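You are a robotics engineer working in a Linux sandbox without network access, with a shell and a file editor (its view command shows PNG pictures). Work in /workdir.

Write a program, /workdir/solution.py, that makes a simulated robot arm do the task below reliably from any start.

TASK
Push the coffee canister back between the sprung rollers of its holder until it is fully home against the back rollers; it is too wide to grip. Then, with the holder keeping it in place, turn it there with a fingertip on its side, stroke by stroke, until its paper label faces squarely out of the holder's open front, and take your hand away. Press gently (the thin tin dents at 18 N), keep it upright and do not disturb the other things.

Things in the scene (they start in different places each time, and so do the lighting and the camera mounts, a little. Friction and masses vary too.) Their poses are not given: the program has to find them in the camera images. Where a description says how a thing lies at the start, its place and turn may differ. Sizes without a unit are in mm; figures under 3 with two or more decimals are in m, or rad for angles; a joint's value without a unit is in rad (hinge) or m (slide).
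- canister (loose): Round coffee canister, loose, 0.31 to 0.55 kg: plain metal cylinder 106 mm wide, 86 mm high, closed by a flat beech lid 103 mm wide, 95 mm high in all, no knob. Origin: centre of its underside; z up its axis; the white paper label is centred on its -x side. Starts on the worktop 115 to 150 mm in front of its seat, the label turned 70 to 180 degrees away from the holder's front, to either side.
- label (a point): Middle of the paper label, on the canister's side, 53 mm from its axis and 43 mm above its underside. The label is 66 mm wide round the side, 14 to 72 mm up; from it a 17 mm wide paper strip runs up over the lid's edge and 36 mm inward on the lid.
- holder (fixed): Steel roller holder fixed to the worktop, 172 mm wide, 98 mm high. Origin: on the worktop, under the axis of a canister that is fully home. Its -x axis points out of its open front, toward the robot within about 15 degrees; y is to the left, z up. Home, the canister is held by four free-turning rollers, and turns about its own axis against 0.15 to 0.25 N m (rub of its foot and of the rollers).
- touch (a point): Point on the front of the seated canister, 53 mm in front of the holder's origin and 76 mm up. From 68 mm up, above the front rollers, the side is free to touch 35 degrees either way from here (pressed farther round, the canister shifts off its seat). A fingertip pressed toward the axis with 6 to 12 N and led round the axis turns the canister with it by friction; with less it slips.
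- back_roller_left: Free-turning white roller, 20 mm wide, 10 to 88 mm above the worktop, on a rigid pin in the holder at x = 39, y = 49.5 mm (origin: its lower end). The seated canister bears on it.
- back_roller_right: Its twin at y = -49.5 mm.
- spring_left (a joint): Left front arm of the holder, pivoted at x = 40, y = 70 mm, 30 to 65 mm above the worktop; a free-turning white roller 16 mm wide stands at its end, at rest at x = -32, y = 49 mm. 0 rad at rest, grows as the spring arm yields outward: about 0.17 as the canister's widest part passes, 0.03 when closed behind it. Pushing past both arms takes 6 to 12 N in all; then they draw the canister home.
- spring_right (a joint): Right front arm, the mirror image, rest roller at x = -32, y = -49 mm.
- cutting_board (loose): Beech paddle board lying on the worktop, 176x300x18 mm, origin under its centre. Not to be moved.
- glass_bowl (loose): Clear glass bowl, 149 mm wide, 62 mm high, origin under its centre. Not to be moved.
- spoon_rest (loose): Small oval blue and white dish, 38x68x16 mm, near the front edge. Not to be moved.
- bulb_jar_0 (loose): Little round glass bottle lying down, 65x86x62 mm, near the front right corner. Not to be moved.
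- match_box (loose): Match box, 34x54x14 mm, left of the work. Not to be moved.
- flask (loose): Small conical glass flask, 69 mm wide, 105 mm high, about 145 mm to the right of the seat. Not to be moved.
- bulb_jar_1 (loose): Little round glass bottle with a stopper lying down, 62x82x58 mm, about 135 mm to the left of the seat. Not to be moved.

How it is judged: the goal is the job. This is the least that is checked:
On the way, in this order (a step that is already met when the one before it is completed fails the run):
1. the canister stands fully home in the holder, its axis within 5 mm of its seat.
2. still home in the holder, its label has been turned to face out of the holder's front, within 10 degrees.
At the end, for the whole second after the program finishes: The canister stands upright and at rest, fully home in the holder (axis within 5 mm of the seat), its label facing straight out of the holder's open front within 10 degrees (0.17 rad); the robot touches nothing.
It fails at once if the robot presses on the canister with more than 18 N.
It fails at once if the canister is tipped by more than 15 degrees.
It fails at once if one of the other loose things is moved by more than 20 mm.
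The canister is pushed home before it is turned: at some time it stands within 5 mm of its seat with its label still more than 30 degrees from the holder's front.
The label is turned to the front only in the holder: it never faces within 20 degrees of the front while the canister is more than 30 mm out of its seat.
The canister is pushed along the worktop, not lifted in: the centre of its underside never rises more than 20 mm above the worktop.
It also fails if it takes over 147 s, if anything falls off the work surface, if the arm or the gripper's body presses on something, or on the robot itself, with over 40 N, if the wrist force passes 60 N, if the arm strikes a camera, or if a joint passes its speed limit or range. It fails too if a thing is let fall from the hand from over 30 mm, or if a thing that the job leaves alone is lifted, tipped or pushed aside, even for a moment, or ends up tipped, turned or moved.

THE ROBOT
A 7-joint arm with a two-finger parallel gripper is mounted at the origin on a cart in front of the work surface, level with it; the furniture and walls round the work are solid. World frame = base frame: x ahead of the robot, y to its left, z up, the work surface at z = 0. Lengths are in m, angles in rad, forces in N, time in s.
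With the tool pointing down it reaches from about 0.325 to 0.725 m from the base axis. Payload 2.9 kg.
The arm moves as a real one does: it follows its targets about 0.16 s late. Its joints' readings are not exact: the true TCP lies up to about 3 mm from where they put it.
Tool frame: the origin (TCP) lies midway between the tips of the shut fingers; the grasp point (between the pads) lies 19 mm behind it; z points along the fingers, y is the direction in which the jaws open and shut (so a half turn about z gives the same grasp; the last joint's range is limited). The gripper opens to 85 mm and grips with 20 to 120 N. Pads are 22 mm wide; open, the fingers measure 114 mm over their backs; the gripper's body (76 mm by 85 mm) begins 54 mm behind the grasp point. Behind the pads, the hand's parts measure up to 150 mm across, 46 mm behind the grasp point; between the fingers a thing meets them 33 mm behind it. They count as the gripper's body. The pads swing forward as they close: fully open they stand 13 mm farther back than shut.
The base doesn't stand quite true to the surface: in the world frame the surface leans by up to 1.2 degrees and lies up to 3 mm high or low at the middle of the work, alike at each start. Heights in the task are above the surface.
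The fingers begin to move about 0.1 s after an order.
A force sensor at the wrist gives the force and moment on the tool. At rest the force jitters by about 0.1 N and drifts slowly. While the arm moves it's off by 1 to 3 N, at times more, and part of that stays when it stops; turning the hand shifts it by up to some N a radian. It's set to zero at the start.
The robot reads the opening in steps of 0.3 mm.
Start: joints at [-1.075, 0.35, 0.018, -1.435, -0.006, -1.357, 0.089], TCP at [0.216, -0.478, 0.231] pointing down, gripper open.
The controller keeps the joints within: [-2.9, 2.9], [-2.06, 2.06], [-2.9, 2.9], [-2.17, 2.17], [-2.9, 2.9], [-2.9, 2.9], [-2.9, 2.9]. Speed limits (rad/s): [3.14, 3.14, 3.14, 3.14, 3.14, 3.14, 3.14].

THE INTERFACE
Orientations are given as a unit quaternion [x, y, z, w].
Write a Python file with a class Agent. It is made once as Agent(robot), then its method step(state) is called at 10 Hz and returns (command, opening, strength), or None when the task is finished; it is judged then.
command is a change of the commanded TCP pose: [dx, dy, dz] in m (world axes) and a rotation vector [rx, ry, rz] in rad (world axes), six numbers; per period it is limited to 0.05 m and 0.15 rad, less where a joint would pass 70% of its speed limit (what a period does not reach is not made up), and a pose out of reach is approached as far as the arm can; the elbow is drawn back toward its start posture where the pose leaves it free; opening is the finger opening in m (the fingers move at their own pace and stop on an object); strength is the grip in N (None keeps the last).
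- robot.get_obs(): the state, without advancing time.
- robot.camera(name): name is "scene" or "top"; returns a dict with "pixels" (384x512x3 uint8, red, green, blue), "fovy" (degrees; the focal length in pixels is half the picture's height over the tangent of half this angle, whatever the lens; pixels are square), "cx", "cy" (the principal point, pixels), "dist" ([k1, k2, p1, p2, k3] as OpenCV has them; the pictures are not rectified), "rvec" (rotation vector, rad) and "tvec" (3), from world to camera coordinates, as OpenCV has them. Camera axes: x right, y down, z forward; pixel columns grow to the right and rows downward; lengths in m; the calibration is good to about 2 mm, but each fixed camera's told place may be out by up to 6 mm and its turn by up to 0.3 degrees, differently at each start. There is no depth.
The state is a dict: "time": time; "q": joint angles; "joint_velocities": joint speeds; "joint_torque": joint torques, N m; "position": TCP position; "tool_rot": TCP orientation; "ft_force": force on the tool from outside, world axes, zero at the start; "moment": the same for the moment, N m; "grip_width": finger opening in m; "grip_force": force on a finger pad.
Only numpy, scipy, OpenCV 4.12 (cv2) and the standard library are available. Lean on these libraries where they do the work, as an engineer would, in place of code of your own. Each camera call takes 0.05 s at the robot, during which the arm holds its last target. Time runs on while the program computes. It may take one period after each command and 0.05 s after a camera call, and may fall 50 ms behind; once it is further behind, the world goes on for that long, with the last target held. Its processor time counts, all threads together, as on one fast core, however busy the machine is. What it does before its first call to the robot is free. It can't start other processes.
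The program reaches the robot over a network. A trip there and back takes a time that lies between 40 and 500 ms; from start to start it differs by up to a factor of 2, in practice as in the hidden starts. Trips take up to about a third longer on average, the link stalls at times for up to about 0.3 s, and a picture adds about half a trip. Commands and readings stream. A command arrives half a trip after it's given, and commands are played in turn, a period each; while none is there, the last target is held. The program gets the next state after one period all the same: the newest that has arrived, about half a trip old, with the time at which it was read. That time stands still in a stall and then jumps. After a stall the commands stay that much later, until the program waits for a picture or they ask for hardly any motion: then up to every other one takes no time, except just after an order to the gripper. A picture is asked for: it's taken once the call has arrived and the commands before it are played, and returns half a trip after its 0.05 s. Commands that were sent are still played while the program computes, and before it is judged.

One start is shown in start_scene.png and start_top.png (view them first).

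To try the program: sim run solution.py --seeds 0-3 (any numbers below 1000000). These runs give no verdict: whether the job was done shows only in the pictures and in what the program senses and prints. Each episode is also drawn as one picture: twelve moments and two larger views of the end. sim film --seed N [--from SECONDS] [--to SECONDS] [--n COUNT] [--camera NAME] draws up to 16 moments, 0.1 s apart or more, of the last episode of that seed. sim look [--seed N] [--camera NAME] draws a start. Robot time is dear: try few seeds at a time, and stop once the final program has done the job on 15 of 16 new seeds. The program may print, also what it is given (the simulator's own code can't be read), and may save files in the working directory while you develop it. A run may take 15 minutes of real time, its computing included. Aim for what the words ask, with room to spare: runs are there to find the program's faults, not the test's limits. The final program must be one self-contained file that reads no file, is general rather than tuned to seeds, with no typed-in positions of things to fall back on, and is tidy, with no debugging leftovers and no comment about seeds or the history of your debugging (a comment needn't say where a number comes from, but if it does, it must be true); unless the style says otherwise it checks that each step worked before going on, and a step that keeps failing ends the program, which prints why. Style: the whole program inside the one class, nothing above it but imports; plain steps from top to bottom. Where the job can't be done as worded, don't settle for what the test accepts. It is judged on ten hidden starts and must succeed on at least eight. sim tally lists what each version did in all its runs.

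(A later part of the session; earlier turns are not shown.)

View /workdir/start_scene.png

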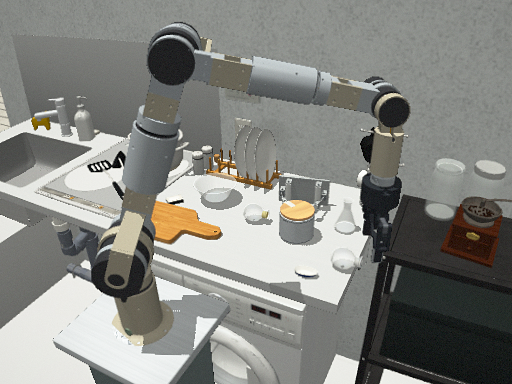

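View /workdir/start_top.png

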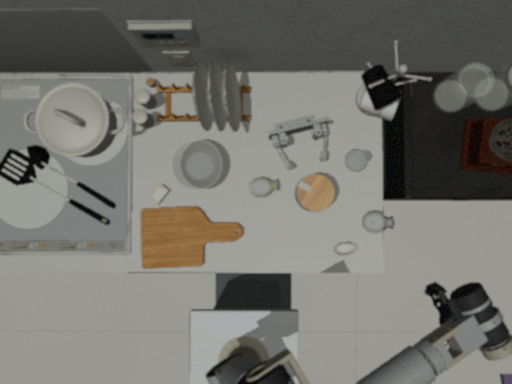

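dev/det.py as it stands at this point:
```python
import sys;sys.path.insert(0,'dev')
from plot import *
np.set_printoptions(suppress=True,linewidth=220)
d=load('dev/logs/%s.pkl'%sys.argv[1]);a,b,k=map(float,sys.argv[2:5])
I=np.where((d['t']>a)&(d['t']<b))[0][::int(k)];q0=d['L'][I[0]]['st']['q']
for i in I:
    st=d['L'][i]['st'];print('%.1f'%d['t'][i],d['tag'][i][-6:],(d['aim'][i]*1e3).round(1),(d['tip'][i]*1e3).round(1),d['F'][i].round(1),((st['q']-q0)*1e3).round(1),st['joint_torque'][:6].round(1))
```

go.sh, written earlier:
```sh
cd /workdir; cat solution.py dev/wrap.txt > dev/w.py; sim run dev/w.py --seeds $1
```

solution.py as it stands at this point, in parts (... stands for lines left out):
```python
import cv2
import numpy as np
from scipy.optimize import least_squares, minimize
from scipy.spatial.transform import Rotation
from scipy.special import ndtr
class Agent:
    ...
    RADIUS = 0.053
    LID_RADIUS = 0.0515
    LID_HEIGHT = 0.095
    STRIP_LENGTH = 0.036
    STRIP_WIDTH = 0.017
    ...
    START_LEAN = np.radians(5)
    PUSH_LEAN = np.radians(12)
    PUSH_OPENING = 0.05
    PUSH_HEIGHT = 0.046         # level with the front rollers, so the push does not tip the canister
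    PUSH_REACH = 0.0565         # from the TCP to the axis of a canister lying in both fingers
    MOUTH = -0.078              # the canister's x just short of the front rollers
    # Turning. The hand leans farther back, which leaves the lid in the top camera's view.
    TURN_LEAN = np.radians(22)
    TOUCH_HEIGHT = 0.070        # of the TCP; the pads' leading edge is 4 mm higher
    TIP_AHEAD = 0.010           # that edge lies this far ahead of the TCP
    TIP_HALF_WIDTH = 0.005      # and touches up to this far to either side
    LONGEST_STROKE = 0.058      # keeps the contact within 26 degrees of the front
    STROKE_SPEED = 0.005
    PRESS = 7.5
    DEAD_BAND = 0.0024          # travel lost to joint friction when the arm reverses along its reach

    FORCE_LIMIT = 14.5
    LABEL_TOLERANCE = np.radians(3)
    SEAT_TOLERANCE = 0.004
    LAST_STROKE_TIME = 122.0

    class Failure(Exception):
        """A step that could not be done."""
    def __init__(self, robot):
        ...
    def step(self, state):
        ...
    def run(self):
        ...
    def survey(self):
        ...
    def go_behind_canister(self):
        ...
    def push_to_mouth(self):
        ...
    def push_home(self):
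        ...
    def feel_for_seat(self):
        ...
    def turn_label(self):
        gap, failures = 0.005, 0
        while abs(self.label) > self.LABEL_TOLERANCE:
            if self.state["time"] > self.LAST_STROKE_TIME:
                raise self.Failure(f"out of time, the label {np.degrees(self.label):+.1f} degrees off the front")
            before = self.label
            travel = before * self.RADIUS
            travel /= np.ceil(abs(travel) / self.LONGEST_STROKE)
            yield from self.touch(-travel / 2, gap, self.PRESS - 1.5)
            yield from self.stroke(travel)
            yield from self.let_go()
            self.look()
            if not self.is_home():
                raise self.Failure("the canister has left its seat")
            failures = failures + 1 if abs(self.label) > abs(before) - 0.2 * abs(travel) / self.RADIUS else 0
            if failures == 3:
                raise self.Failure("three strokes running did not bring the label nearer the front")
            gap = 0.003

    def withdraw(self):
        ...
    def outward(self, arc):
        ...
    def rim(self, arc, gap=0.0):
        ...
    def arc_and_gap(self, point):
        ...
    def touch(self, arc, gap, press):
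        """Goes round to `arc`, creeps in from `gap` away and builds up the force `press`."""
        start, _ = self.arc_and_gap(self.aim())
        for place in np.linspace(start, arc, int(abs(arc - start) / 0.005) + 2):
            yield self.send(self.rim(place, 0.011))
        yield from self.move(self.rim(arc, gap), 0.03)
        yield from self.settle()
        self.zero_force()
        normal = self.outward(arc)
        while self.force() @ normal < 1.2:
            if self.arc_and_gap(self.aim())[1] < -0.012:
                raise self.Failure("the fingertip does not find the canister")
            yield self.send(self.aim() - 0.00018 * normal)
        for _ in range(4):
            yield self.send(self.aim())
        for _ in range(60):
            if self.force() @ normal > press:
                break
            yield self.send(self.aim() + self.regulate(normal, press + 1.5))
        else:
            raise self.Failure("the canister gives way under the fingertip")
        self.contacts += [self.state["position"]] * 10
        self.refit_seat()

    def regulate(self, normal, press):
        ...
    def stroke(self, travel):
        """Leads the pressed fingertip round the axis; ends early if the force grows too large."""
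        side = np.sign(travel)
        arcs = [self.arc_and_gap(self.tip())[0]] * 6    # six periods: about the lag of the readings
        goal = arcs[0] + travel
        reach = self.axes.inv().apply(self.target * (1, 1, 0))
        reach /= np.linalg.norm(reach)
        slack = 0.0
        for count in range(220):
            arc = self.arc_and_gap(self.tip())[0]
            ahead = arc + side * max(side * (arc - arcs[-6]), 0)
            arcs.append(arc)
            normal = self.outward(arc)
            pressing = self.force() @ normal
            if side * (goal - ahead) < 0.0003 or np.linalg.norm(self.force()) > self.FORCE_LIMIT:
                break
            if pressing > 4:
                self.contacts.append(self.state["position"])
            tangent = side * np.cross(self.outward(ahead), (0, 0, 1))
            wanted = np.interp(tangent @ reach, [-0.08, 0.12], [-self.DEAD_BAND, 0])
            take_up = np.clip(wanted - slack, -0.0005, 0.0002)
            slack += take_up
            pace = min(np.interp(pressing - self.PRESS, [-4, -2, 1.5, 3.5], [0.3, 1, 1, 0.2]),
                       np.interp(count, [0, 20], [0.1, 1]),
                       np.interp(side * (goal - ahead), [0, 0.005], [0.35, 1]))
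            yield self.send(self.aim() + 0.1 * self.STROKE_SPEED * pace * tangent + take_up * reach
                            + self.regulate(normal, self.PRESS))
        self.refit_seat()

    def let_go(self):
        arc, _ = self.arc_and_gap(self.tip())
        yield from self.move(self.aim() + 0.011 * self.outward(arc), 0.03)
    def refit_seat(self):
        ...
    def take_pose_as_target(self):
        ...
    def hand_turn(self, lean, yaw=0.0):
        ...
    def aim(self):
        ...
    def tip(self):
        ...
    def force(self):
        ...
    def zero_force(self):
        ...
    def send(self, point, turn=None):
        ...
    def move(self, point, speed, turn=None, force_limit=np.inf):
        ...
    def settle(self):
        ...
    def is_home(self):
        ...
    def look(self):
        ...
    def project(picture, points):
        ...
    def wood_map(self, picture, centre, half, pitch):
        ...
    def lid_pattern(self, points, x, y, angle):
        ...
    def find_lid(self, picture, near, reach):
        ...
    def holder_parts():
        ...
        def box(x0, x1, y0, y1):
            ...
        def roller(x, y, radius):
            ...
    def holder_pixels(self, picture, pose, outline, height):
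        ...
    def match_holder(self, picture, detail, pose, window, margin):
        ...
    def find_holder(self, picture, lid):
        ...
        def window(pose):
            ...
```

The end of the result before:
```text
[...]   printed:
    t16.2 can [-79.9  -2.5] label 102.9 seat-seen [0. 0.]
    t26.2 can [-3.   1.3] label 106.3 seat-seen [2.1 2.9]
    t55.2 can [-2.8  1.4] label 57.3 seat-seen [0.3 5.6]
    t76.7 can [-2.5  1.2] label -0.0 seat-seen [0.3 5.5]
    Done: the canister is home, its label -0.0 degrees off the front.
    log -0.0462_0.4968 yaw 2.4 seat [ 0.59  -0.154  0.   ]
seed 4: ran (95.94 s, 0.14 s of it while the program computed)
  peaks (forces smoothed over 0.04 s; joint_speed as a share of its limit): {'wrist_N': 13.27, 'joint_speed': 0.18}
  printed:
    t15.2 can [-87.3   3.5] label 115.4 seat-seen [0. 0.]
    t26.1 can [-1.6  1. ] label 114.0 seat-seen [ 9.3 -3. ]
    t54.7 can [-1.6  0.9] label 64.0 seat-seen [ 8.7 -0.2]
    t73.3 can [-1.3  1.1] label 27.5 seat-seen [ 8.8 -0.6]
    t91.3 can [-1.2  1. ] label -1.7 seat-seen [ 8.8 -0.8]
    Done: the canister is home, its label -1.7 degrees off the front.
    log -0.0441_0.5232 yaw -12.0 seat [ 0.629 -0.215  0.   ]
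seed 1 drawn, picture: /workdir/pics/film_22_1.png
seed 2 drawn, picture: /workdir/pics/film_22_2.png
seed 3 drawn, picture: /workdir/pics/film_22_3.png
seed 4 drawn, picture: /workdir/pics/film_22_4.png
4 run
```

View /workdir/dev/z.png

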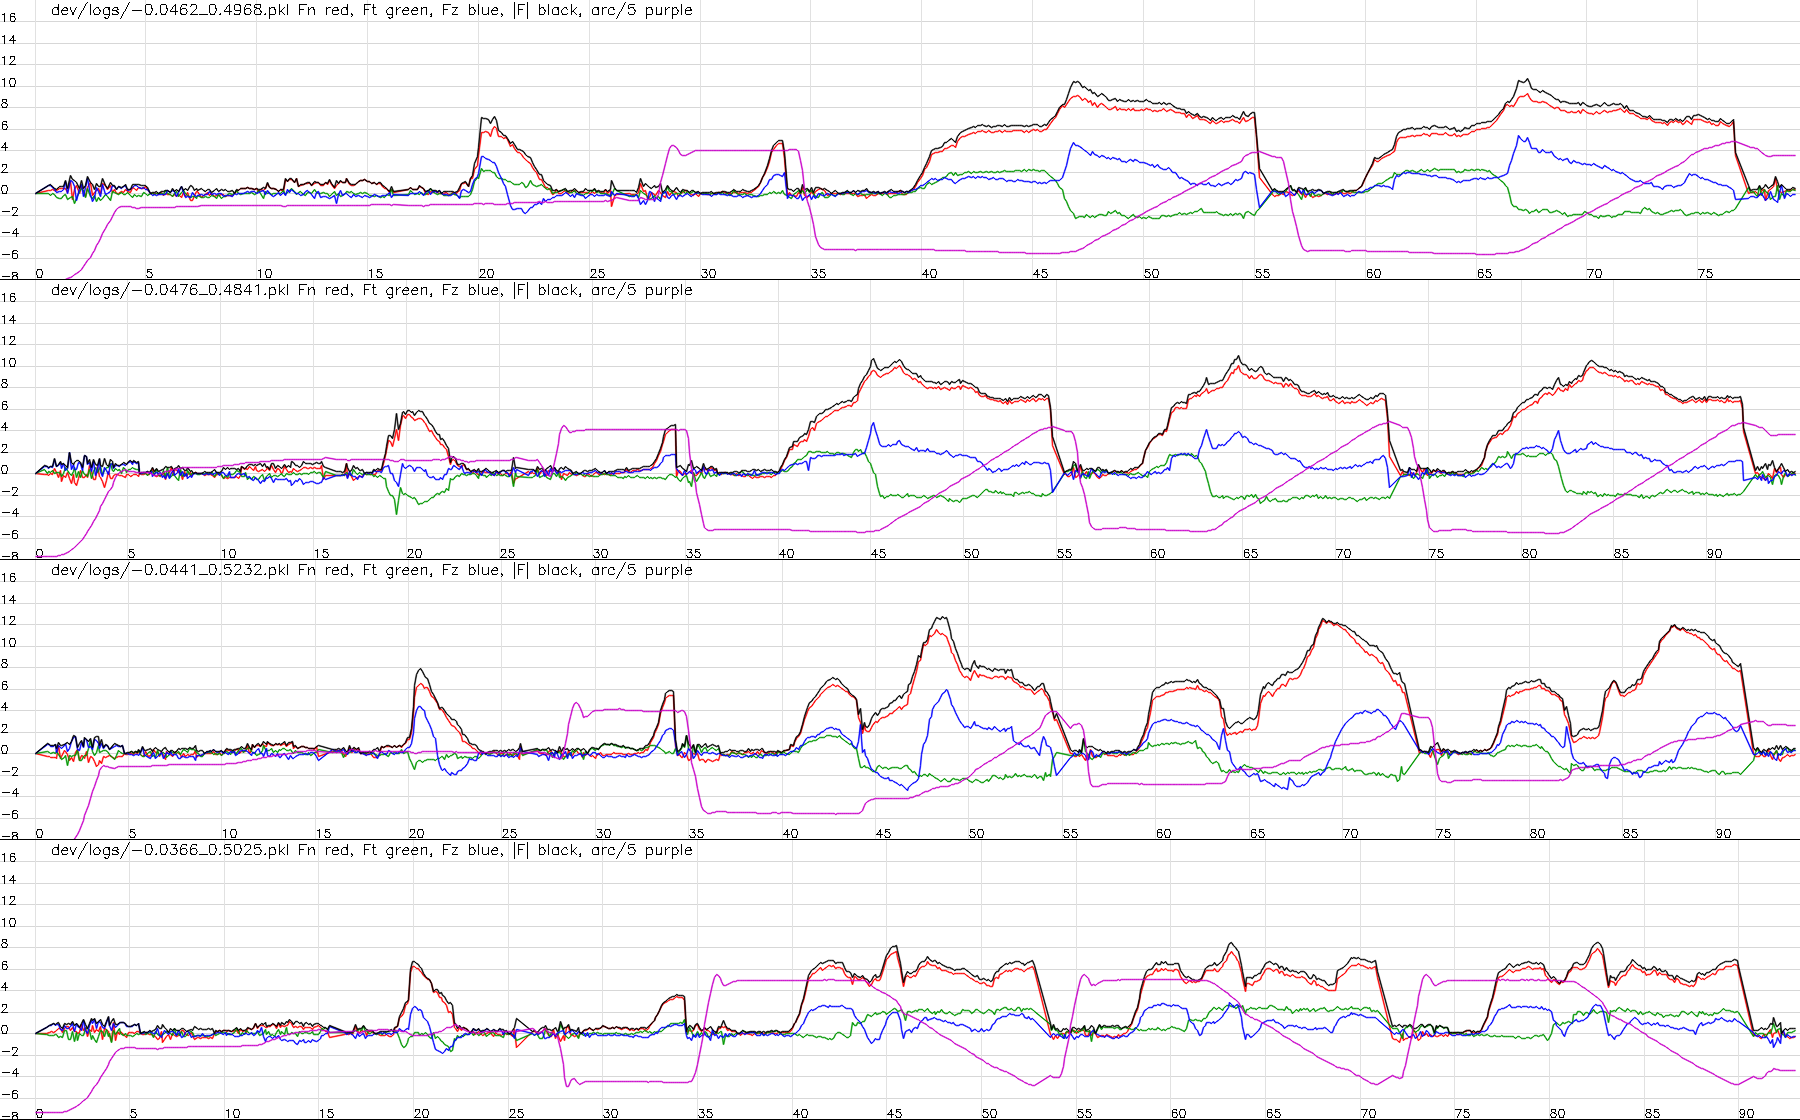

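```bash
cd /workdir; python3 dev/det.py -0.0441_0.5232 42 53 3;python3 dev/det.py -0.0441_0.5232 61 74 3; python3 dev/plot.py -0.0441_0.5232 -0.0366_0.5025
```

View /workdir/dev/z.png

```text
42.1 /touch [-57.4 -26.5  70.1] [-58.4 -27.1  69.8] [-5.6 -0.9  2. ] [0. 0. 0. 0. 0. 0. 0.] [  3.6 -17.1  -1.1  17.6  -1.7   0.9]
42.4 stroke [-57.8 -26.3  70.1] [-58.3 -27.2  69.8] [-6.3 -1.   2.3] [-0.   0.1 -0.   0.2 -0.  -0.1  0.4] [  3.8 -17.   -1.1  17.7  -1.8   0.8]
42.7 stroke [-59.3 -25.8  70.2] [-58.2 -27.2  69.8] [-6.5 -1.2  2.5] [-0.   0.3 -0.   0.4 -0.  -0.1  0.6] [  3.9 -17.   -1.1  17.9  -1.9   0.7]
43.0 stroke [-59.9 -25.2  70.3] [-58.2 -27.2  69.8] [-6.4 -1.3  2.3] [ 0.   0.4 -0.1  0.5 -0.  -0.1  0.9] [  4.5 -19.5  -1.3  16.3  -1.9   0.8]
43.3 stroke [-60.1 -24.6  70.3] [-58.2 -27.2  69.9] [-6.  -1.3  1.7] [ 1.3  0.4 -1.4  0.6 -0.  -0.   0.9] [  4.  -26.3  -2.1  11.1  -1.7   1.5]
43.6 stroke [-60.4 -23.7  70.3] [-58.3 -27.2  69.9] [-5.4 -1.5  1.3] [ 2.6  0.5 -2.7  0.5 -0.   0.   1.8] [  4.  -29.1  -2.8   8.6  -1.7   1.9]
43.9 stroke [-60.7 -22.7  70.3] [-58.4 -27.2  70. ] [-5.  -1.7  0.7] [ 4.3  0.5 -4.3  0.6 -0.   0.1  3.2] [  4.1 -30.6  -2.3   7.4  -1.8   2.1]
44.2 stroke [-60.8 -21.9  70.3] [-58.9 -26.8  69.5] [-2.1 -2.4  2.8] [ 6.4  0.  -5.4 -2.2 -1.1  3.  16.6] [  4.3 -38.   -0.5   5.8  -1.4   2. ]
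44.5 stroke [-60.6 -21.4  70.3] [-60.7 -22.8  69.5] [-1.6 -1.9 -0.2] [ 9.6 -4.4 -2.5 -8.9 -1.1  4.1 10.8] [  4.  -38.8   1.2   6.5  -1.4   2.3]
44.8 stroke [-60.4 -20.9  70.2] [-61.1 -21.1  69.8] [-1.9 -2.2 -1.5] [ 12.   -6.5  -2.2 -11.4  -1.1   5.1  10.3] [  4.1 -39.8  -1.1   7.1  -1.8   2.5]
45.1 stroke [-60.3 -20.3  70.1] [-61.  -20.8  69.9] [-2.5 -1.9 -1.7] [ 13.5  -6.7  -2.8 -11.5  -2.1   5.2  10.2] [  4.1 -40.1  -2.5   7.7  -1.5   2.7]
45.4 stroke [-60.2 -19.8  70. ] [-61.  -20.8  70. ] [-2.8 -2.3 -2.2] [ 15.   -6.7  -4.2 -11.6  -2.1   5.8  12.1] [  4.2 -39.4  -2.4   8.6  -1.7   2.9]
45.7 stroke [-60.1 -19.3  69.8] [-60.9 -20.7  70.1] [-2.9 -2.5 -2.2] [ 16.2  -6.7  -5.  -11.6  -3.1   6.   13.7] [  4.4 -37.7  -2.3   9.7  -1.5   3.2]
46.0 stroke [-60.1 -18.7  69.7] [-60.8 -20.6  70.2] [-3.4 -2.4 -2.6] [ 17.6  -6.6  -6.2 -11.7  -3.1   6.6  15. ] [  4.4 -35.5  -1.7  10.6  -1.6   3.1]
46.3 stroke [-60.1 -17.8  69.5] [-60.8 -20.7  70.3] [-3.8 -2.6 -2.9] [ 18.9  -6.6  -7.4 -11.7  -3.4   7.1  16.2] [  4.4 -32.4   0.2  11.5  -1.5   3.2]
46.6 stroke [-60.2 -16.9  69.3] [-60.7 -20.6  70.4] [-4.  -2.4 -3.2] [ 20.6  -6.6  -8.9 -11.8  -4.    7.7  17.8] [  4.4 -28.8   3.3  11.7  -1.6   3.3]
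46.9 stroke [-60.5 -15.6  69.1] [-60.6 -20.1  70.4] [-5. -3. -3.] [ 22.   -6.6  -9.2 -11.9  -4.6   8.   19.5] [  5.  -27.    3.2  11.1  -1.4   3.6]
47.2 stroke [-60.8 -14.1  68.9] [-60.6 -19.3  70.4] [-6.9 -3.9 -2.6] [ 23.8  -6.6  -9.3 -12.   -5.8   7.7  21.8] [  5.7 -27.2   2.3   9.9  -1.3   4. ]
47.5 stroke [-61.3 -12.7  68.8] [-60.8 -18.   70.1] [-8.4 -4.3 -0.1] [ 26.3  -6.7  -9.5 -13.   -6.7   7.7  24.4] [  6.1 -28.1   1.1   9.5  -1.2   4.4]
47.8 stroke [-61.6 -12.   68.9] [-61.  -17.2  69.9] [-9.5 -4.4  1.7] [ 29.8  -6.9  -9.6 -14.8 -14.9   9.4  27.8] [  6.5 -29.8  -0.3   9.4  -1.1   4.4]
48.1 stroke [-61.9 -11.8  69. ] [-61.3 -16.   69.5] [-10.4  -4.3   4.1] [ 33.4  -6.9 -10.8 -16.5 -15.9  10.7  31.1] [  6.6 -31.7  -0.2   9.   -1.1   4.4]
48.4 stroke [-62.4 -11.6  69.1] [-61.5 -15.3  69.3] [-10.6  -4.5   4.9] [ 35.7  -7.1 -11.8 -17.6 -16.5  11.8  33.2] [  6.7 -33.4  -0.1   8.7  -1.    4.3]
48.7 stroke [-62.9 -11.4  69.3] [-61.7 -15.   69.1] [-10.4  -4.4   5.7] [ 36.8  -7.1 -12.3 -18.4 -16.7  12.7  34. ] [  6.7 -35.6  -0.    8.3  -1.    4.1]
49.0 stroke [-63.4 -10.8  69.6] [-61.9 -14.6  69.1] [-9.2 -4.3  5.1] [ 37.6  -7.6 -12.5 -19.6 -16.7  13.5  34.3] [  6.4 -36.3  -0.3   8.2  -1.    3.9]
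49.3 stroke [-63.7  -9.5  69.7] [-62.1 -13.8  69.1] [-8.1 -3.8  3.9] [ 38.7  -8.5 -12.3 -20.9 -16.6  14.3  34.5] [  6.  -37.   -0.7   8.1  -0.9   3.7]
49.6 stroke [-63.9  -8.   69.8] [-62.3 -12.8  69.2] [-7.  -3.5  2.8] [ 40.2  -9.5 -12.2 -22.2 -16.5  14.9  35.2] [  5.7 -37.4  -1.4   8.1  -1.    3.6]
49.9 stroke [-64.   -6.5  69.9] [-62.6 -11.4  69.3] [-6.8 -3.2  2.6] [ 43.6 -10.3 -13.3 -23.7 -16.5  15.5  37.8] [  5.4 -37.8  -1.3   8.   -1.3   3.5]
50.2 stroke [-64.1  -5.   69.9] [-62.9  -9.1  69.2] [-7.2 -3.2  2.6] [ 48.  -11.2 -14.5 -25.1 -13.9  16.2  41.6] [  5.2 -37.5  -1.4   8.   -1.3   3.6]
50.5 stroke [-64.1  -3.5  70. ] [-63.1  -6.7  69.2] [-7.  -2.7  2.6] [ 52.3 -11.9 -15.7 -26.2 -10.2  16.3  45.4] [  5.  -37.3  -1.6   8.   -1.6   3.8]
50.8 stroke [-64.1  -2.   70.1] [-63.2  -5.2  69.2] [-7.3 -2.6  2.4] [ 56.4 -12.3 -16.9 -27.3 -11.8  17.   49.1] [  4.9 -37.4  -1.6   8.2  -1.4   3.7]
51.1 stroke [-64.   -0.5  70.1] [-63.3  -3.6  69.2] [-7.1 -2.6  2.4] [ 60.4 -12.6 -18.  -28.  -12.8  17.3  53. ] [  4.8 -37.5  -1.7   8.2  -1.4   3.8]
51.4 stroke [-64.    1.   70.2] [-63.3  -1.9  69.2] [-7.2 -2.   2.5] [ 64.8 -12.9 -19.3 -28.8 -13.8  17.8  57.1] [  4.8 -37.6  -1.7   8.3  -1.5   3.8]
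51.7 stroke [-64.    2.5  70.3] [-63.4  -0.2  69.2] [-7.2 -2.2  2. ] [ 69.  -13.  -20.4 -29.4 -14.4  18.2  61.1] [  4.7 -38.   -1.8   8.3  -1.7   3.8]
52.0 stroke [-64.    4.   70.3] [-63.4   1.3  69. ] [-6.9 -1.9  2.1] [ 72.9 -12.9 -21.5 -29.9 -15.9  18.4  64.9] [  4.6 -38.5  -1.9   8.2  -1.5   3.9]
52.3 stroke [-63.9   5.5  70.4] [-63.4   2.9  69. ] [-7.1 -2.2  2.6] [ 77.3 -13.  -22.7 -30.6 -17.1  19.2  69.1] [  4.5 -38.4  -1.9   8.3  -1.5   3.8]
52.6 stroke [-63.8   7.   70.4] [-63.3   4.7  69.1] [-6.5 -2.1  0.9] [ 81.5 -13.4 -23.7 -31.4 -18.1  19.7  73.2] [  4.3 -38.4  -2.1   8.4  -1.6   3.7]
52.9 stroke [-63.6   8.5  70.4] [-63.3   6.3  69.1] [-6.3 -1.9  0.8] [ 85.3 -13.5 -24.6 -31.9 -19.1  20.2  76.9] [  4.2 -38.6  -2.3   8.4  -1.6   3.7]
61.0 /touch [-61.1 -14.   70.4] [-62.4 -14.2  69.8] [-6.  0.  3.] [0. 0. 0. 0. 0. 0. 0.] [  3.3 -16.4  -3.   17.3  -1.7   0.8]
61.3 /touch [-61.  -13.9  70.5] [-62.4 -14.1  69.8] [-6.  -0.2  2.9] [ 0.   0.1  0.1  0.2 -0.1 -0.4  0.2] [  3.4 -16.4  -3.   17.4  -1.8   0.8]
61.6 stroke [-61.4 -13.8  70.6] [-62.4 -14.2  69.8] [-6.2 -0.   2.9] [-0.   0.1  0.   0.5 -0.2 -0.8  0.4] [  3.4 -16.5  -2.9  17.5  -1.7   0.9]
62.0 stroke [-62.9 -13.3  70.7] [-62.3 -14.1  69.9] [-6.1 -0.1  2.6] [ 0.   0.1  0.   0.7 -0.4 -1.2  0.6] [  3.4 -16.6  -2.9  17.6  -1.7   0.9]
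62.2 stroke [-63.3 -12.7  70.7] [-62.3 -14.   69.8] [-6.4 -0.6  2.6] [ 0.3  0.2  0.   0.8 -0.5 -1.4  0.8] [  3.4 -19.2  -3.1  16.1  -1.7   1.1]
62.5 stroke [-63.3 -12.   70.8] [-62.4 -14.   69.9] [-5.8 -0.8  2.2] [ 1.2  0.2 -0.9  0.8 -0.5 -1.3  1. ] [  3.6 -25.   -2.7  11.7  -1.6   1.6]
62.9 stroke [-63.4 -11.1  70.8] [-62.4 -14.   70. ] [-5.6 -1.4  1.8] [ 2.5  0.3 -2.1  0.9 -0.5 -1.3  2.1] [  4.  -27.7  -2.3   9.3  -1.6   2. ]
63.1 stroke [-63.4 -10.   70.9] [-62.5 -13.9  70. ] [-5.2 -1.7  1.2] [ 4.1  0.3 -3.5  0.8 -0.6 -1.3  3.7] [  4.1 -28.3  -2.3   8.8  -1.8   2.1]
63.4 stroke [-63.5  -8.8  70.8] [-62.5 -13.8  70.1] [-4.6 -2.   0.4] [ 6.2  0.3 -5.2  0.8 -1.8 -1.2  5.9] [  4.2 -29.1  -2.3   8.1  -1.5   2.2]
63.7 stroke [-63.3  -8.3  70.9] [-63.1 -12.8  69.8] [-1.8 -2.   1.2] [ 9.6 -0.8 -6.7 -3.1 -2.   3.1 17.1] [  4.1 -37.7   0.7   6.3  -1.5   2.2]
64.0 stroke [-63.   -7.8  70.8] [-63.6  -8.2  70.2] [-1.7 -1.8 -0.8] [14.  -4.5 -3.4 -7.3 -2.8  4.1 15.1] [  3.7 -39.1   0.4   7.   -1.6   2.4]
64.3 stroke [-62.6  -7.4  70.7] [-63.6  -7.4  70.4] [-1.7 -1.8 -1.5] [15.5 -5.1 -3.4 -7.8 -3.   4.3 15.1] [  3.8 -39.5  -1.9   7.5  -1.7   2.7]
64.6 stroke [-62.3  -6.9  70.6] [-63.6  -7.1  70.5] [-1.9 -1.3 -1.5] [16.8 -5.1 -4.  -7.8 -3.7  4.2 16.4] [  3.5 -38.5  -3.2   9.   -1.7   2.9]
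65.0 stroke [-62.   -6.4  70.5] [-63.6  -7.1  70.5] [-2.2 -1.2 -2.1] [18.  -5.1 -5.2 -7.9 -3.7  4.6 18. ] [  3.5 -35.6  -3.2  11.6  -2.    2.8]
65.2 stroke [-61.7  -6.   70.4] [-63.5  -7.   70.6] [-2.2 -1.4 -1.8] [18.9 -5.1 -5.7 -7.8 -4.8  4.7 19.4] [  3.7 -31.   -3.1  15.   -1.7   3. ]
65.5 stroke [-61.4  -5.5  70.2] [-63.4  -6.7  70.6] [-3.1 -1.8 -2. ] [19.9 -5.1 -6.1 -7.9 -4.9  4.9 20.7] [  4.  -24.9  -2.7  18.1  -1.9   3. ]
65.8 stroke [-61.4  -4.2  70.1] [-63.1  -6.5  70.9] [-5.3 -1.8 -2.4] [20.9 -5.  -6.4 -7.  -6.1  4.4 22.2] [  4.3 -20.6  -2.7  19.5  -1.6   3.2]
66.2 stroke [-61.3  -2.7  69.9] [-63.   -6.4  71.1] [-5.5 -2.  -2.7] [22.1 -5.  -7.2 -6.8 -6.6  4.5 23.6] [  4.4 -19.2  -3.   19.8  -1.6   3.2]
66.4 stroke [-61.2  -1.2  69.7] [-63.   -5.6  71.1] [-5.8 -1.8 -2.8] [24.9 -4.9 -8.7 -6.9 -7.4  4.4 26.5] [  4.3 -18.7  -2.3  19.3  -1.6   3.5]
66.7 stroke [-61.1   0.3  69.5] [-63.   -4.7  71.2] [-6.4 -1.9 -3.2] [ 28.6  -5.  -10.5  -6.9  -8.3   4.3  30. ] [  4.3 -18.4  -2.3  18.5  -1.7   3.9]
67.0 stroke [-61.1   1.8  69.4] [-63.   -3.6  71.3] [-6.6 -1.8 -3.3] [ 32.8  -4.9 -12.5  -7.   -9.4   4.2  34.2] [  4.3 -17.9  -2.3  17.7  -1.7   4.3]
67.3 stroke [-61.    3.3  69.2] [-62.9  -3.3  71.3] [-6.9 -1.7 -2.5] [ 36.8  -4.3 -15.6  -7.  -10.5   4.8  38.1] [  4.3 -19.1  -2.3  17.   -1.7   4.5]
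67.7 stroke [-61.    4.8  69. ] [-62.9  -3.   71.3] [-7.1 -1.7 -3. ] [ 40.7  -4.  -18.8  -7.  -11.6   5.5  41.9] [  4.4 -19.4  -2.3  16.1  -1.7   4.6]
67.9 stroke [-61.    6.3  68.8] [-62.9  -1.9  71.3] [-7.9 -1.9 -3. ] [ 44.5  -3.8 -20.4  -7.2 -12.6   5.5  45.8] [  4.5 -19.3  -2.2  15.3  -1.8   4.9]
68.2 stroke [-61.1   7.8  68.7] [-62.8  -0.5  71.3] [-9.2 -1.7 -2.4] [ 48.2  -3.7 -21.5  -7.2 -13.6   5.3  49.7] [  4.5 -19.3  -2.1  14.4  -1.8   5.3]
68.5 stroke [-61.2   8.6  68.6] [-62.7   1.   71.3] [-10.7  -1.6  -1.9] [ 52.3  -3.6 -22.8  -7.3 -14.6   5.5  53.6] [  4.6 -19.3  -2.   13.4  -1.8   5.6]
68.8 stroke [-61.6   8.9  68.4] [-62.6   2.4  71.4] [-11.8  -1.5  -2. ] [ 56.1  -3.6 -24.1  -7.4 -15.6   5.6  57.6] [  4.6 -19.4  -1.9  12.2  -1.8   5.9]
69.1 stroke [-62.1   9.2  68.3] [-62.5   3.4  71.4] [-12.1  -1.3  -1.2] [ 58.8  -3.6 -24.8  -7.9 -16.3   6.2  60.1] [  4.5 -19.8  -2.   12.   -1.8   5.9]
69.4 stroke [-62.6   9.5  68.2] [-62.5   3.8  71.3] [-12.2  -1.5   0. ] [ 59.9  -3.7 -25.2  -8.7 -16.6   7.6  61.1] [  4.5 -21.   -1.9  11.5  -1.8   5.7]
69.7 stroke [-63.    9.8  68.3] [-62.5   4.   71.2] [-12.   -1.4   1.5] [ 60.8  -3.9 -25.5  -9.6 -16.8   9.1  61.7] [  4.5 -22.6  -1.9  10.9  -1.8   5.5]
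70.0 stroke [-63.4  10.1  68.3] [-62.6   4.3  71. ] [-11.6  -1.3   2.5] [ 61.8  -3.9 -25.9 -10.8 -17.   10.9  62.2] [  4.5 -24.6  -1.9  10.4  -1.7   5.3]
70.3 stroke [-63.8  10.4  68.4] [-62.6   4.5  70.8] [-11.1  -1.5   3.1] [ 62.6  -3.9 -26.3 -11.6 -17.1  12.2  62.8] [  4.5 -26.5  -1.8   9.9  -1.7   5. ]
70.7 stroke [-64.   10.9  68.5] [-62.8   4.8  70.6] [-10.6  -1.7   3.6] [ 63.5  -4.  -26.7 -12.6 -17.1  13.4  63.4] [  4.5 -28.5  -1.8   9.5  -1.8   4.8]
71.0 stroke [-64.2  11.7  68.6] [-62.9   5.   70.5] [-9.9 -1.5  3.9] [ 64.4  -4.  -27.  -13.3 -17.1  14.4  64.1] [  4.5 -30.4  -1.8   9.2  -1.8   4.5]
71.2 stroke [-64.3  12.8  68.8] [-62.9   5.5  70.4] [-9.4 -1.8  4. ] [ 65.5  -4.  -27.4 -13.8 -17.2  15.1  64.9] [  4.5 -31.9  -1.8   8.9  -1.9   4.4]
71.5 stroke [-64.4  14.1  68.9] [-62.9   6.2  70.4] [-9.2 -1.7  3.8] [ 67.8  -4.1 -28.1 -14.3 -18.4  15.6  66.9] [  4.4 -33.2  -1.9   8.7  -1.6   4.2]
71.8 stroke [-64.4  15.6  69. ] [-62.9   7.4  70.3] [-9.  -1.6  4.1] [ 70.8  -4.  -29.  -14.9 -19.1  16.4  69.6] [  4.3 -34.4  -2.    8.5  -1.6   4.1]
72.2 stroke [-63.8  16.9  69.2] [-62.8   8.8  70.3] [-8.6 -1.2  3.8] [ 74.5  -4.1 -30.  -15.3 -20.   17.   73. ] [  4.1 -35.4  -2.2   8.4  -1.7   4. ]
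72.5 stroke [-63.3  17.9  69.3] [-62.6  10.5  70.3] [-7.7 -1.4  3.2] [ 78.7  -4.  -31.  -15.7 -21.   17.6  76.8] [  3.9 -35.9  -2.4   8.2  -1.7   3.8]
72.7 o/move [-63.7  18.4  69.3] [-62.5  12.2  70.3] [-7.  -1.1  2.4] [ 82.5  -3.9 -31.7 -15.7 -22.1  17.6  80.7] [  3.8 -34.7  -2.6   9.3  -1.7   3.7]
73.0 o/move [-70.9  19.3  69.3] [-61.8  16.   70.1] [-6.8 -1.   3.1] [ 85.3  -4.  -27.8 -15.7 -23.1  17.7  83.8] [  3.7 -32.6  -2.6  11.   -1.7   3.5]
73.3 /touch [-72.4  19.4  70. ] [-61.2  18.8  70.1] [-6.  -0.4  2.6] [ 87.4  -4.  -25.3 -15.6 -23.4  18.   85.4] [  3.3 -37.2  -3.3   8.3  -1.9   3.5]
```

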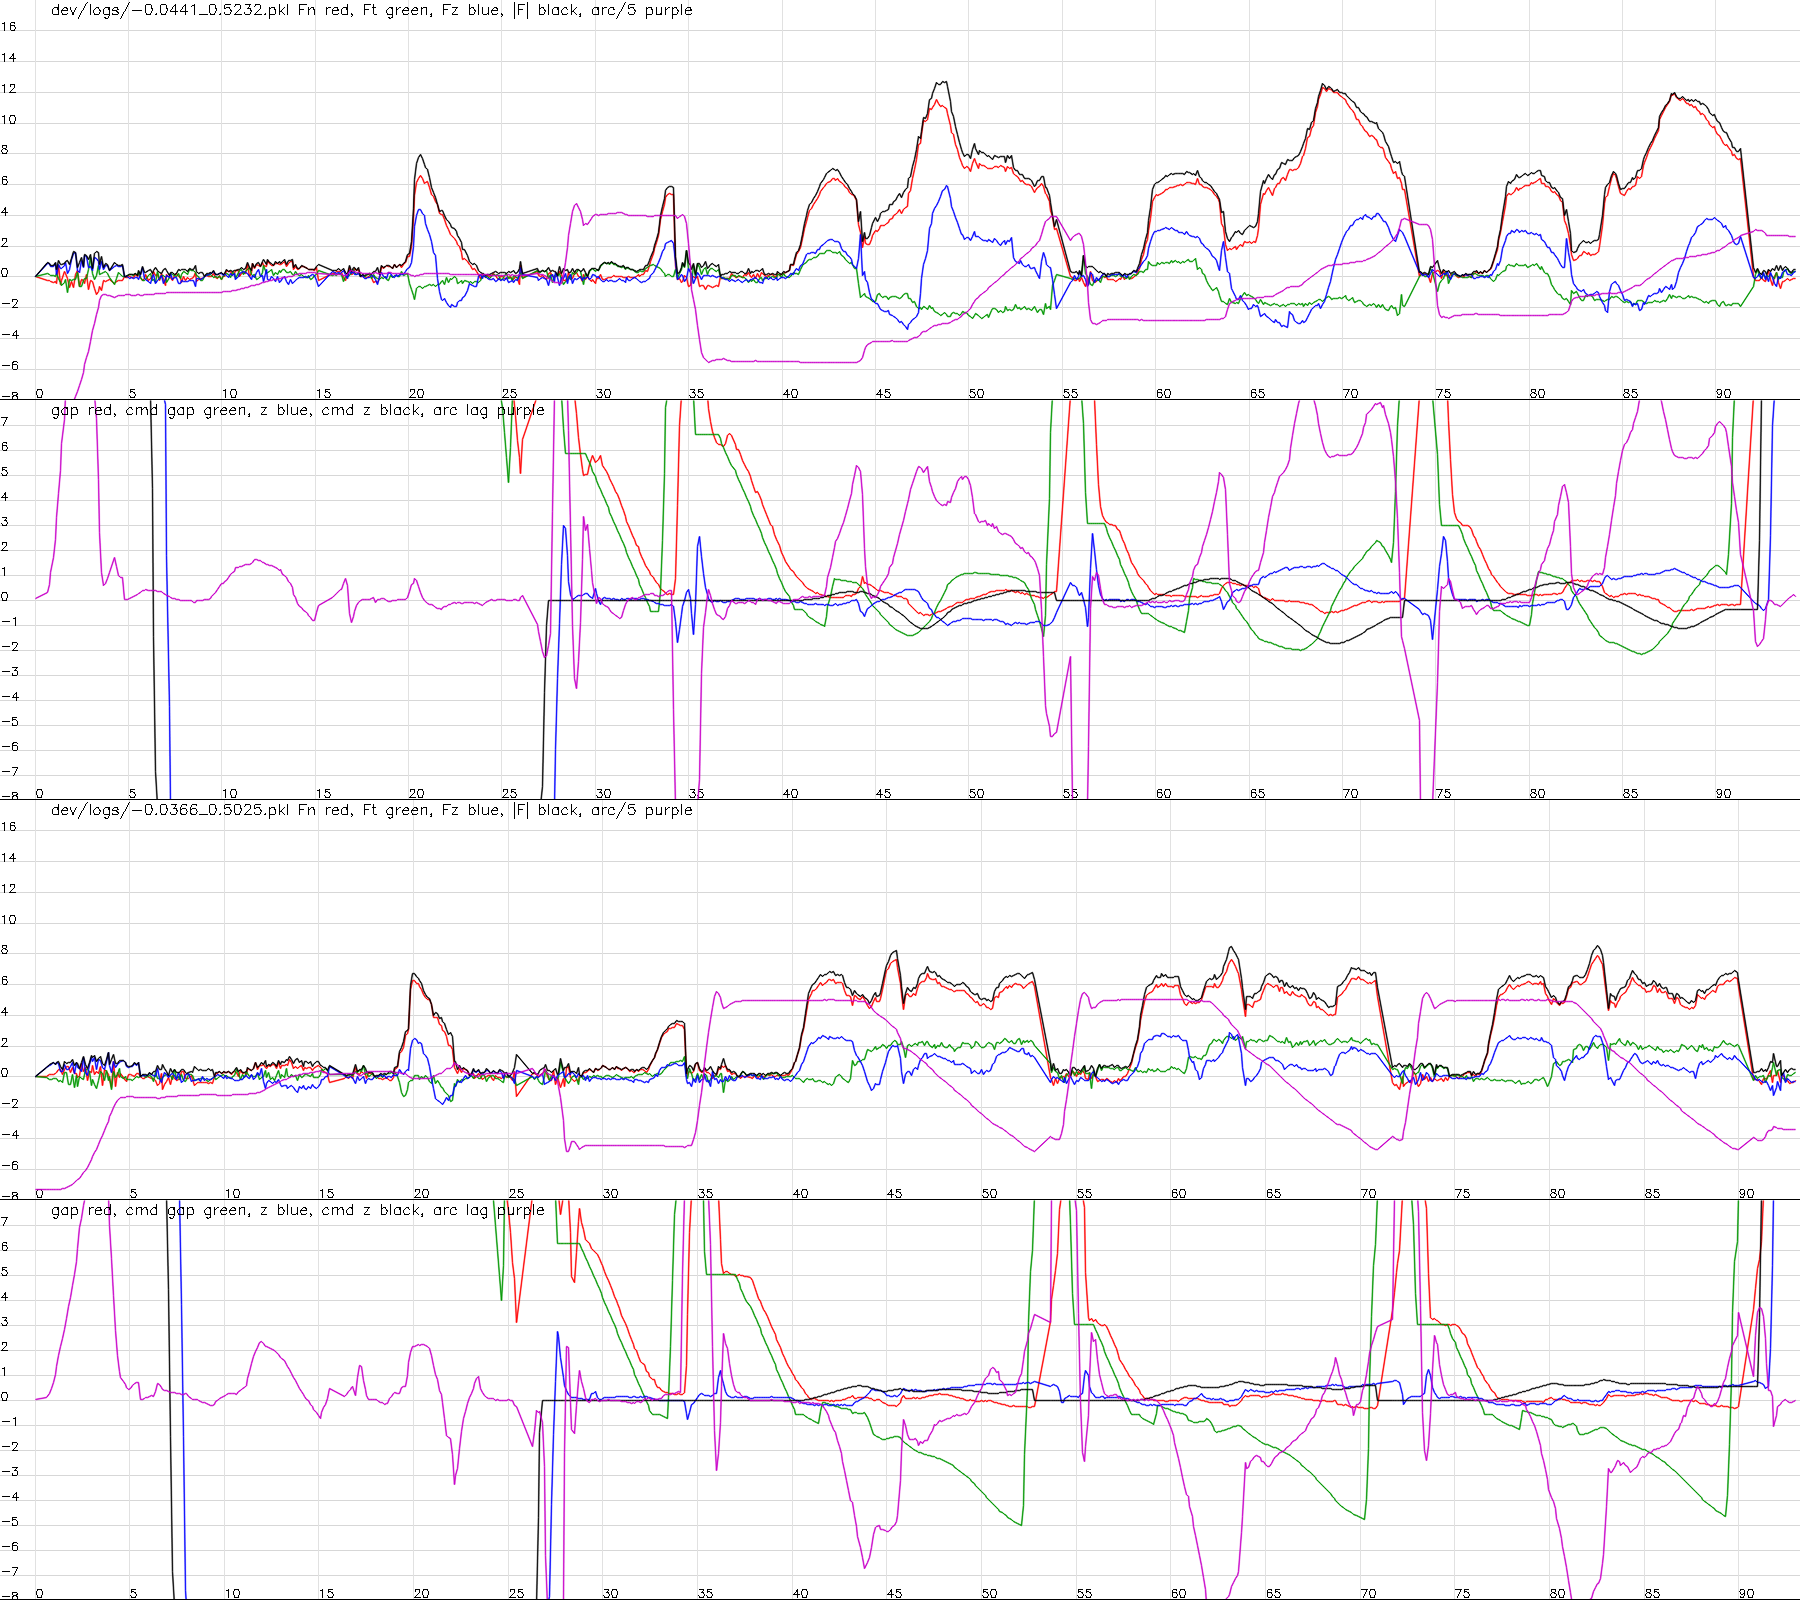

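```bash
cd /workdir; python3 - <<'E'
s=open('solution.py').read()
a=s.index("            tangent = side * np.cross");b=s.index("        self.refit_seat()\n\n    def let_go")
s=s[:a]+"""            pace = min(np.interp(pressing - self.PRESS, [-4, -2, 1.5, 3.5], [0.3, 1, 1, 0.2]),
                       np.interp(count, [0, 20], [0.1, 1]),
                       np.interp(side * (goal - ahead), [0, 0.005], [0.35, 1]))
            advance = 0.1 * self.STROKE_SPEED * pace * side * np.cross(self.outward(ahead), (0, 0, 1))
            advance -= self.SIDE_FLEX * (advance @ across) * across
            advance += self.regulate(normal, self.PRESS)
            take_up = np.clip(slack + 2 * advance @ reach, -self.DEAD_BAND, 0) - slack
            slack += take_up
            yield self.send(self.aim() + advance + take_up * reach)
"""+s[b:]
s=s.replace("        slack = 0.0\n","        across = np.cross((0, 0, 1), reach)\n        slack = 0.0\n")
s=s.replace("    PRESS = 7.5\n","    PRESS = 8.2\n")
s=s.replace("along its reach\n","along its reach\n    SIDE_FLEX = 0.12            # share of the sideways travel that comes from the arm's own flexing\n")
s=s.replace("self.PRESS - 1.5)","self.PRESS - 1.2)")
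open('solution.py','w').write(s)
E
sh dev/go.sh 2,4,5,6 || true;python3 dev/plot.py 4
```

View /workdir/dev/z.png

```text
seed 2: ran (101.71 s, 0.12 s of it while the program computed)
  peaks (forces smoothed over 0.04 s; joint_speed as a share of its limit): {'wrist_N': 8.5, 'joint_speed': 0.21}
  printed:
    t15.6 can [-75.3   1.8] label -162.1 seat-seen [0. 0.]
    t25.4 can [-1.7 -0.4] label -163.6 seat-seen [-2.2 -1.2]
    t55.4 can [-1.6 -0.5] label -109.3 seat-seen [-3.  -1.5]
    t76.9 can [-1.  -0.5] label -54.0 seat-seen [-3.  -1.4]
    t97.0 can [-0.7 -0.1] label 1.4 seat-seen [-2.9 -1.4]
    Done: the canister is home, its label +1.4 degrees off the front.
    log -0.0366_0.5025 yaw 9.8 seat [ 0.561 -0.146  0.   ]
seed 4: ran (51.21 s, 0.14 s of it while the program computed)
  peaks (forces smoothed over 0.04 s; joint_speed as a share of its limit): {'wrist_N': 8.49, 'joint_speed': 0.25}
  printed:
    t15.2 can [-87.3   3.5] label 115.4 seat-seen [0. 0.]
    t26.1 can [-1.6  1. ] label 114.0 seat-seen [ 9.3 -3. ]
    Stopped: the canister gives way under the fingertip
    log -0.0441_0.5232 yaw -12.0 seat [ 0.628 -0.217  0.   ]
seed 5: ran (87.67 s, 0.17 s of it while the program computed)
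  peaks (forces smoothed over 0.04 s; joint_speed as a share of its limit): {'wrist_N': 14.85, 'joint_speed': 0.17}
  printed:
    t15.6 can [-81.2   3.3] label 87.7 seat-seen [0. 0.]
    t25.8 can [-2.4 -0.3] label 86.5 seat-seen [ 3.2 -3.4]
    t54.2 can [-2.4 -0.2] label 40.3 seat-seen [ 2.4 -1.5]
    t67.0 can [-2.3 -0.2] label 29.2 seat-seen [ 2.4 -1.6]
    t83.4 can [-2.2 -0.1] label 1.5 seat-seen [ 2.3 -1.4]
    Done: the canister is home, its label +1.5 degrees off the front.
    log -0.0448_0.5070 yaw -6.4 seat [ 0.582 -0.156  0.   ]
seed 6: ran (47.41 s, 0.16 s of it while the program computed)
  peaks (forces smoothed over 0.04 s; joint_speed as a share of its limit): {'wrist_N': 7.9, 'joint_speed': 0.2}
  printed:
    t14.2 can [-80.    0.3] label 145.8 seat-seen [0. 0.]
    t24.5 can [-2.6  1. ] label 145.6 seat-seen [ 2.2 -0.3]
    Stopped: the canister gives way under the fingertip
    log -0.0737_0.4943 yaw -3.3 seat [ 0.623 -0.194  0.   ]
seed 2 drawn, picture: /workdir/pics/film_26_2.png
seed 4 drawn, picture: /workdir/pics/film_26_4.png
seed 5 drawn, picture: /workdir/pics/film_26_5.png
seed 6 drawn, picture: /workdir/pics/film_26_6.png
4 run
```

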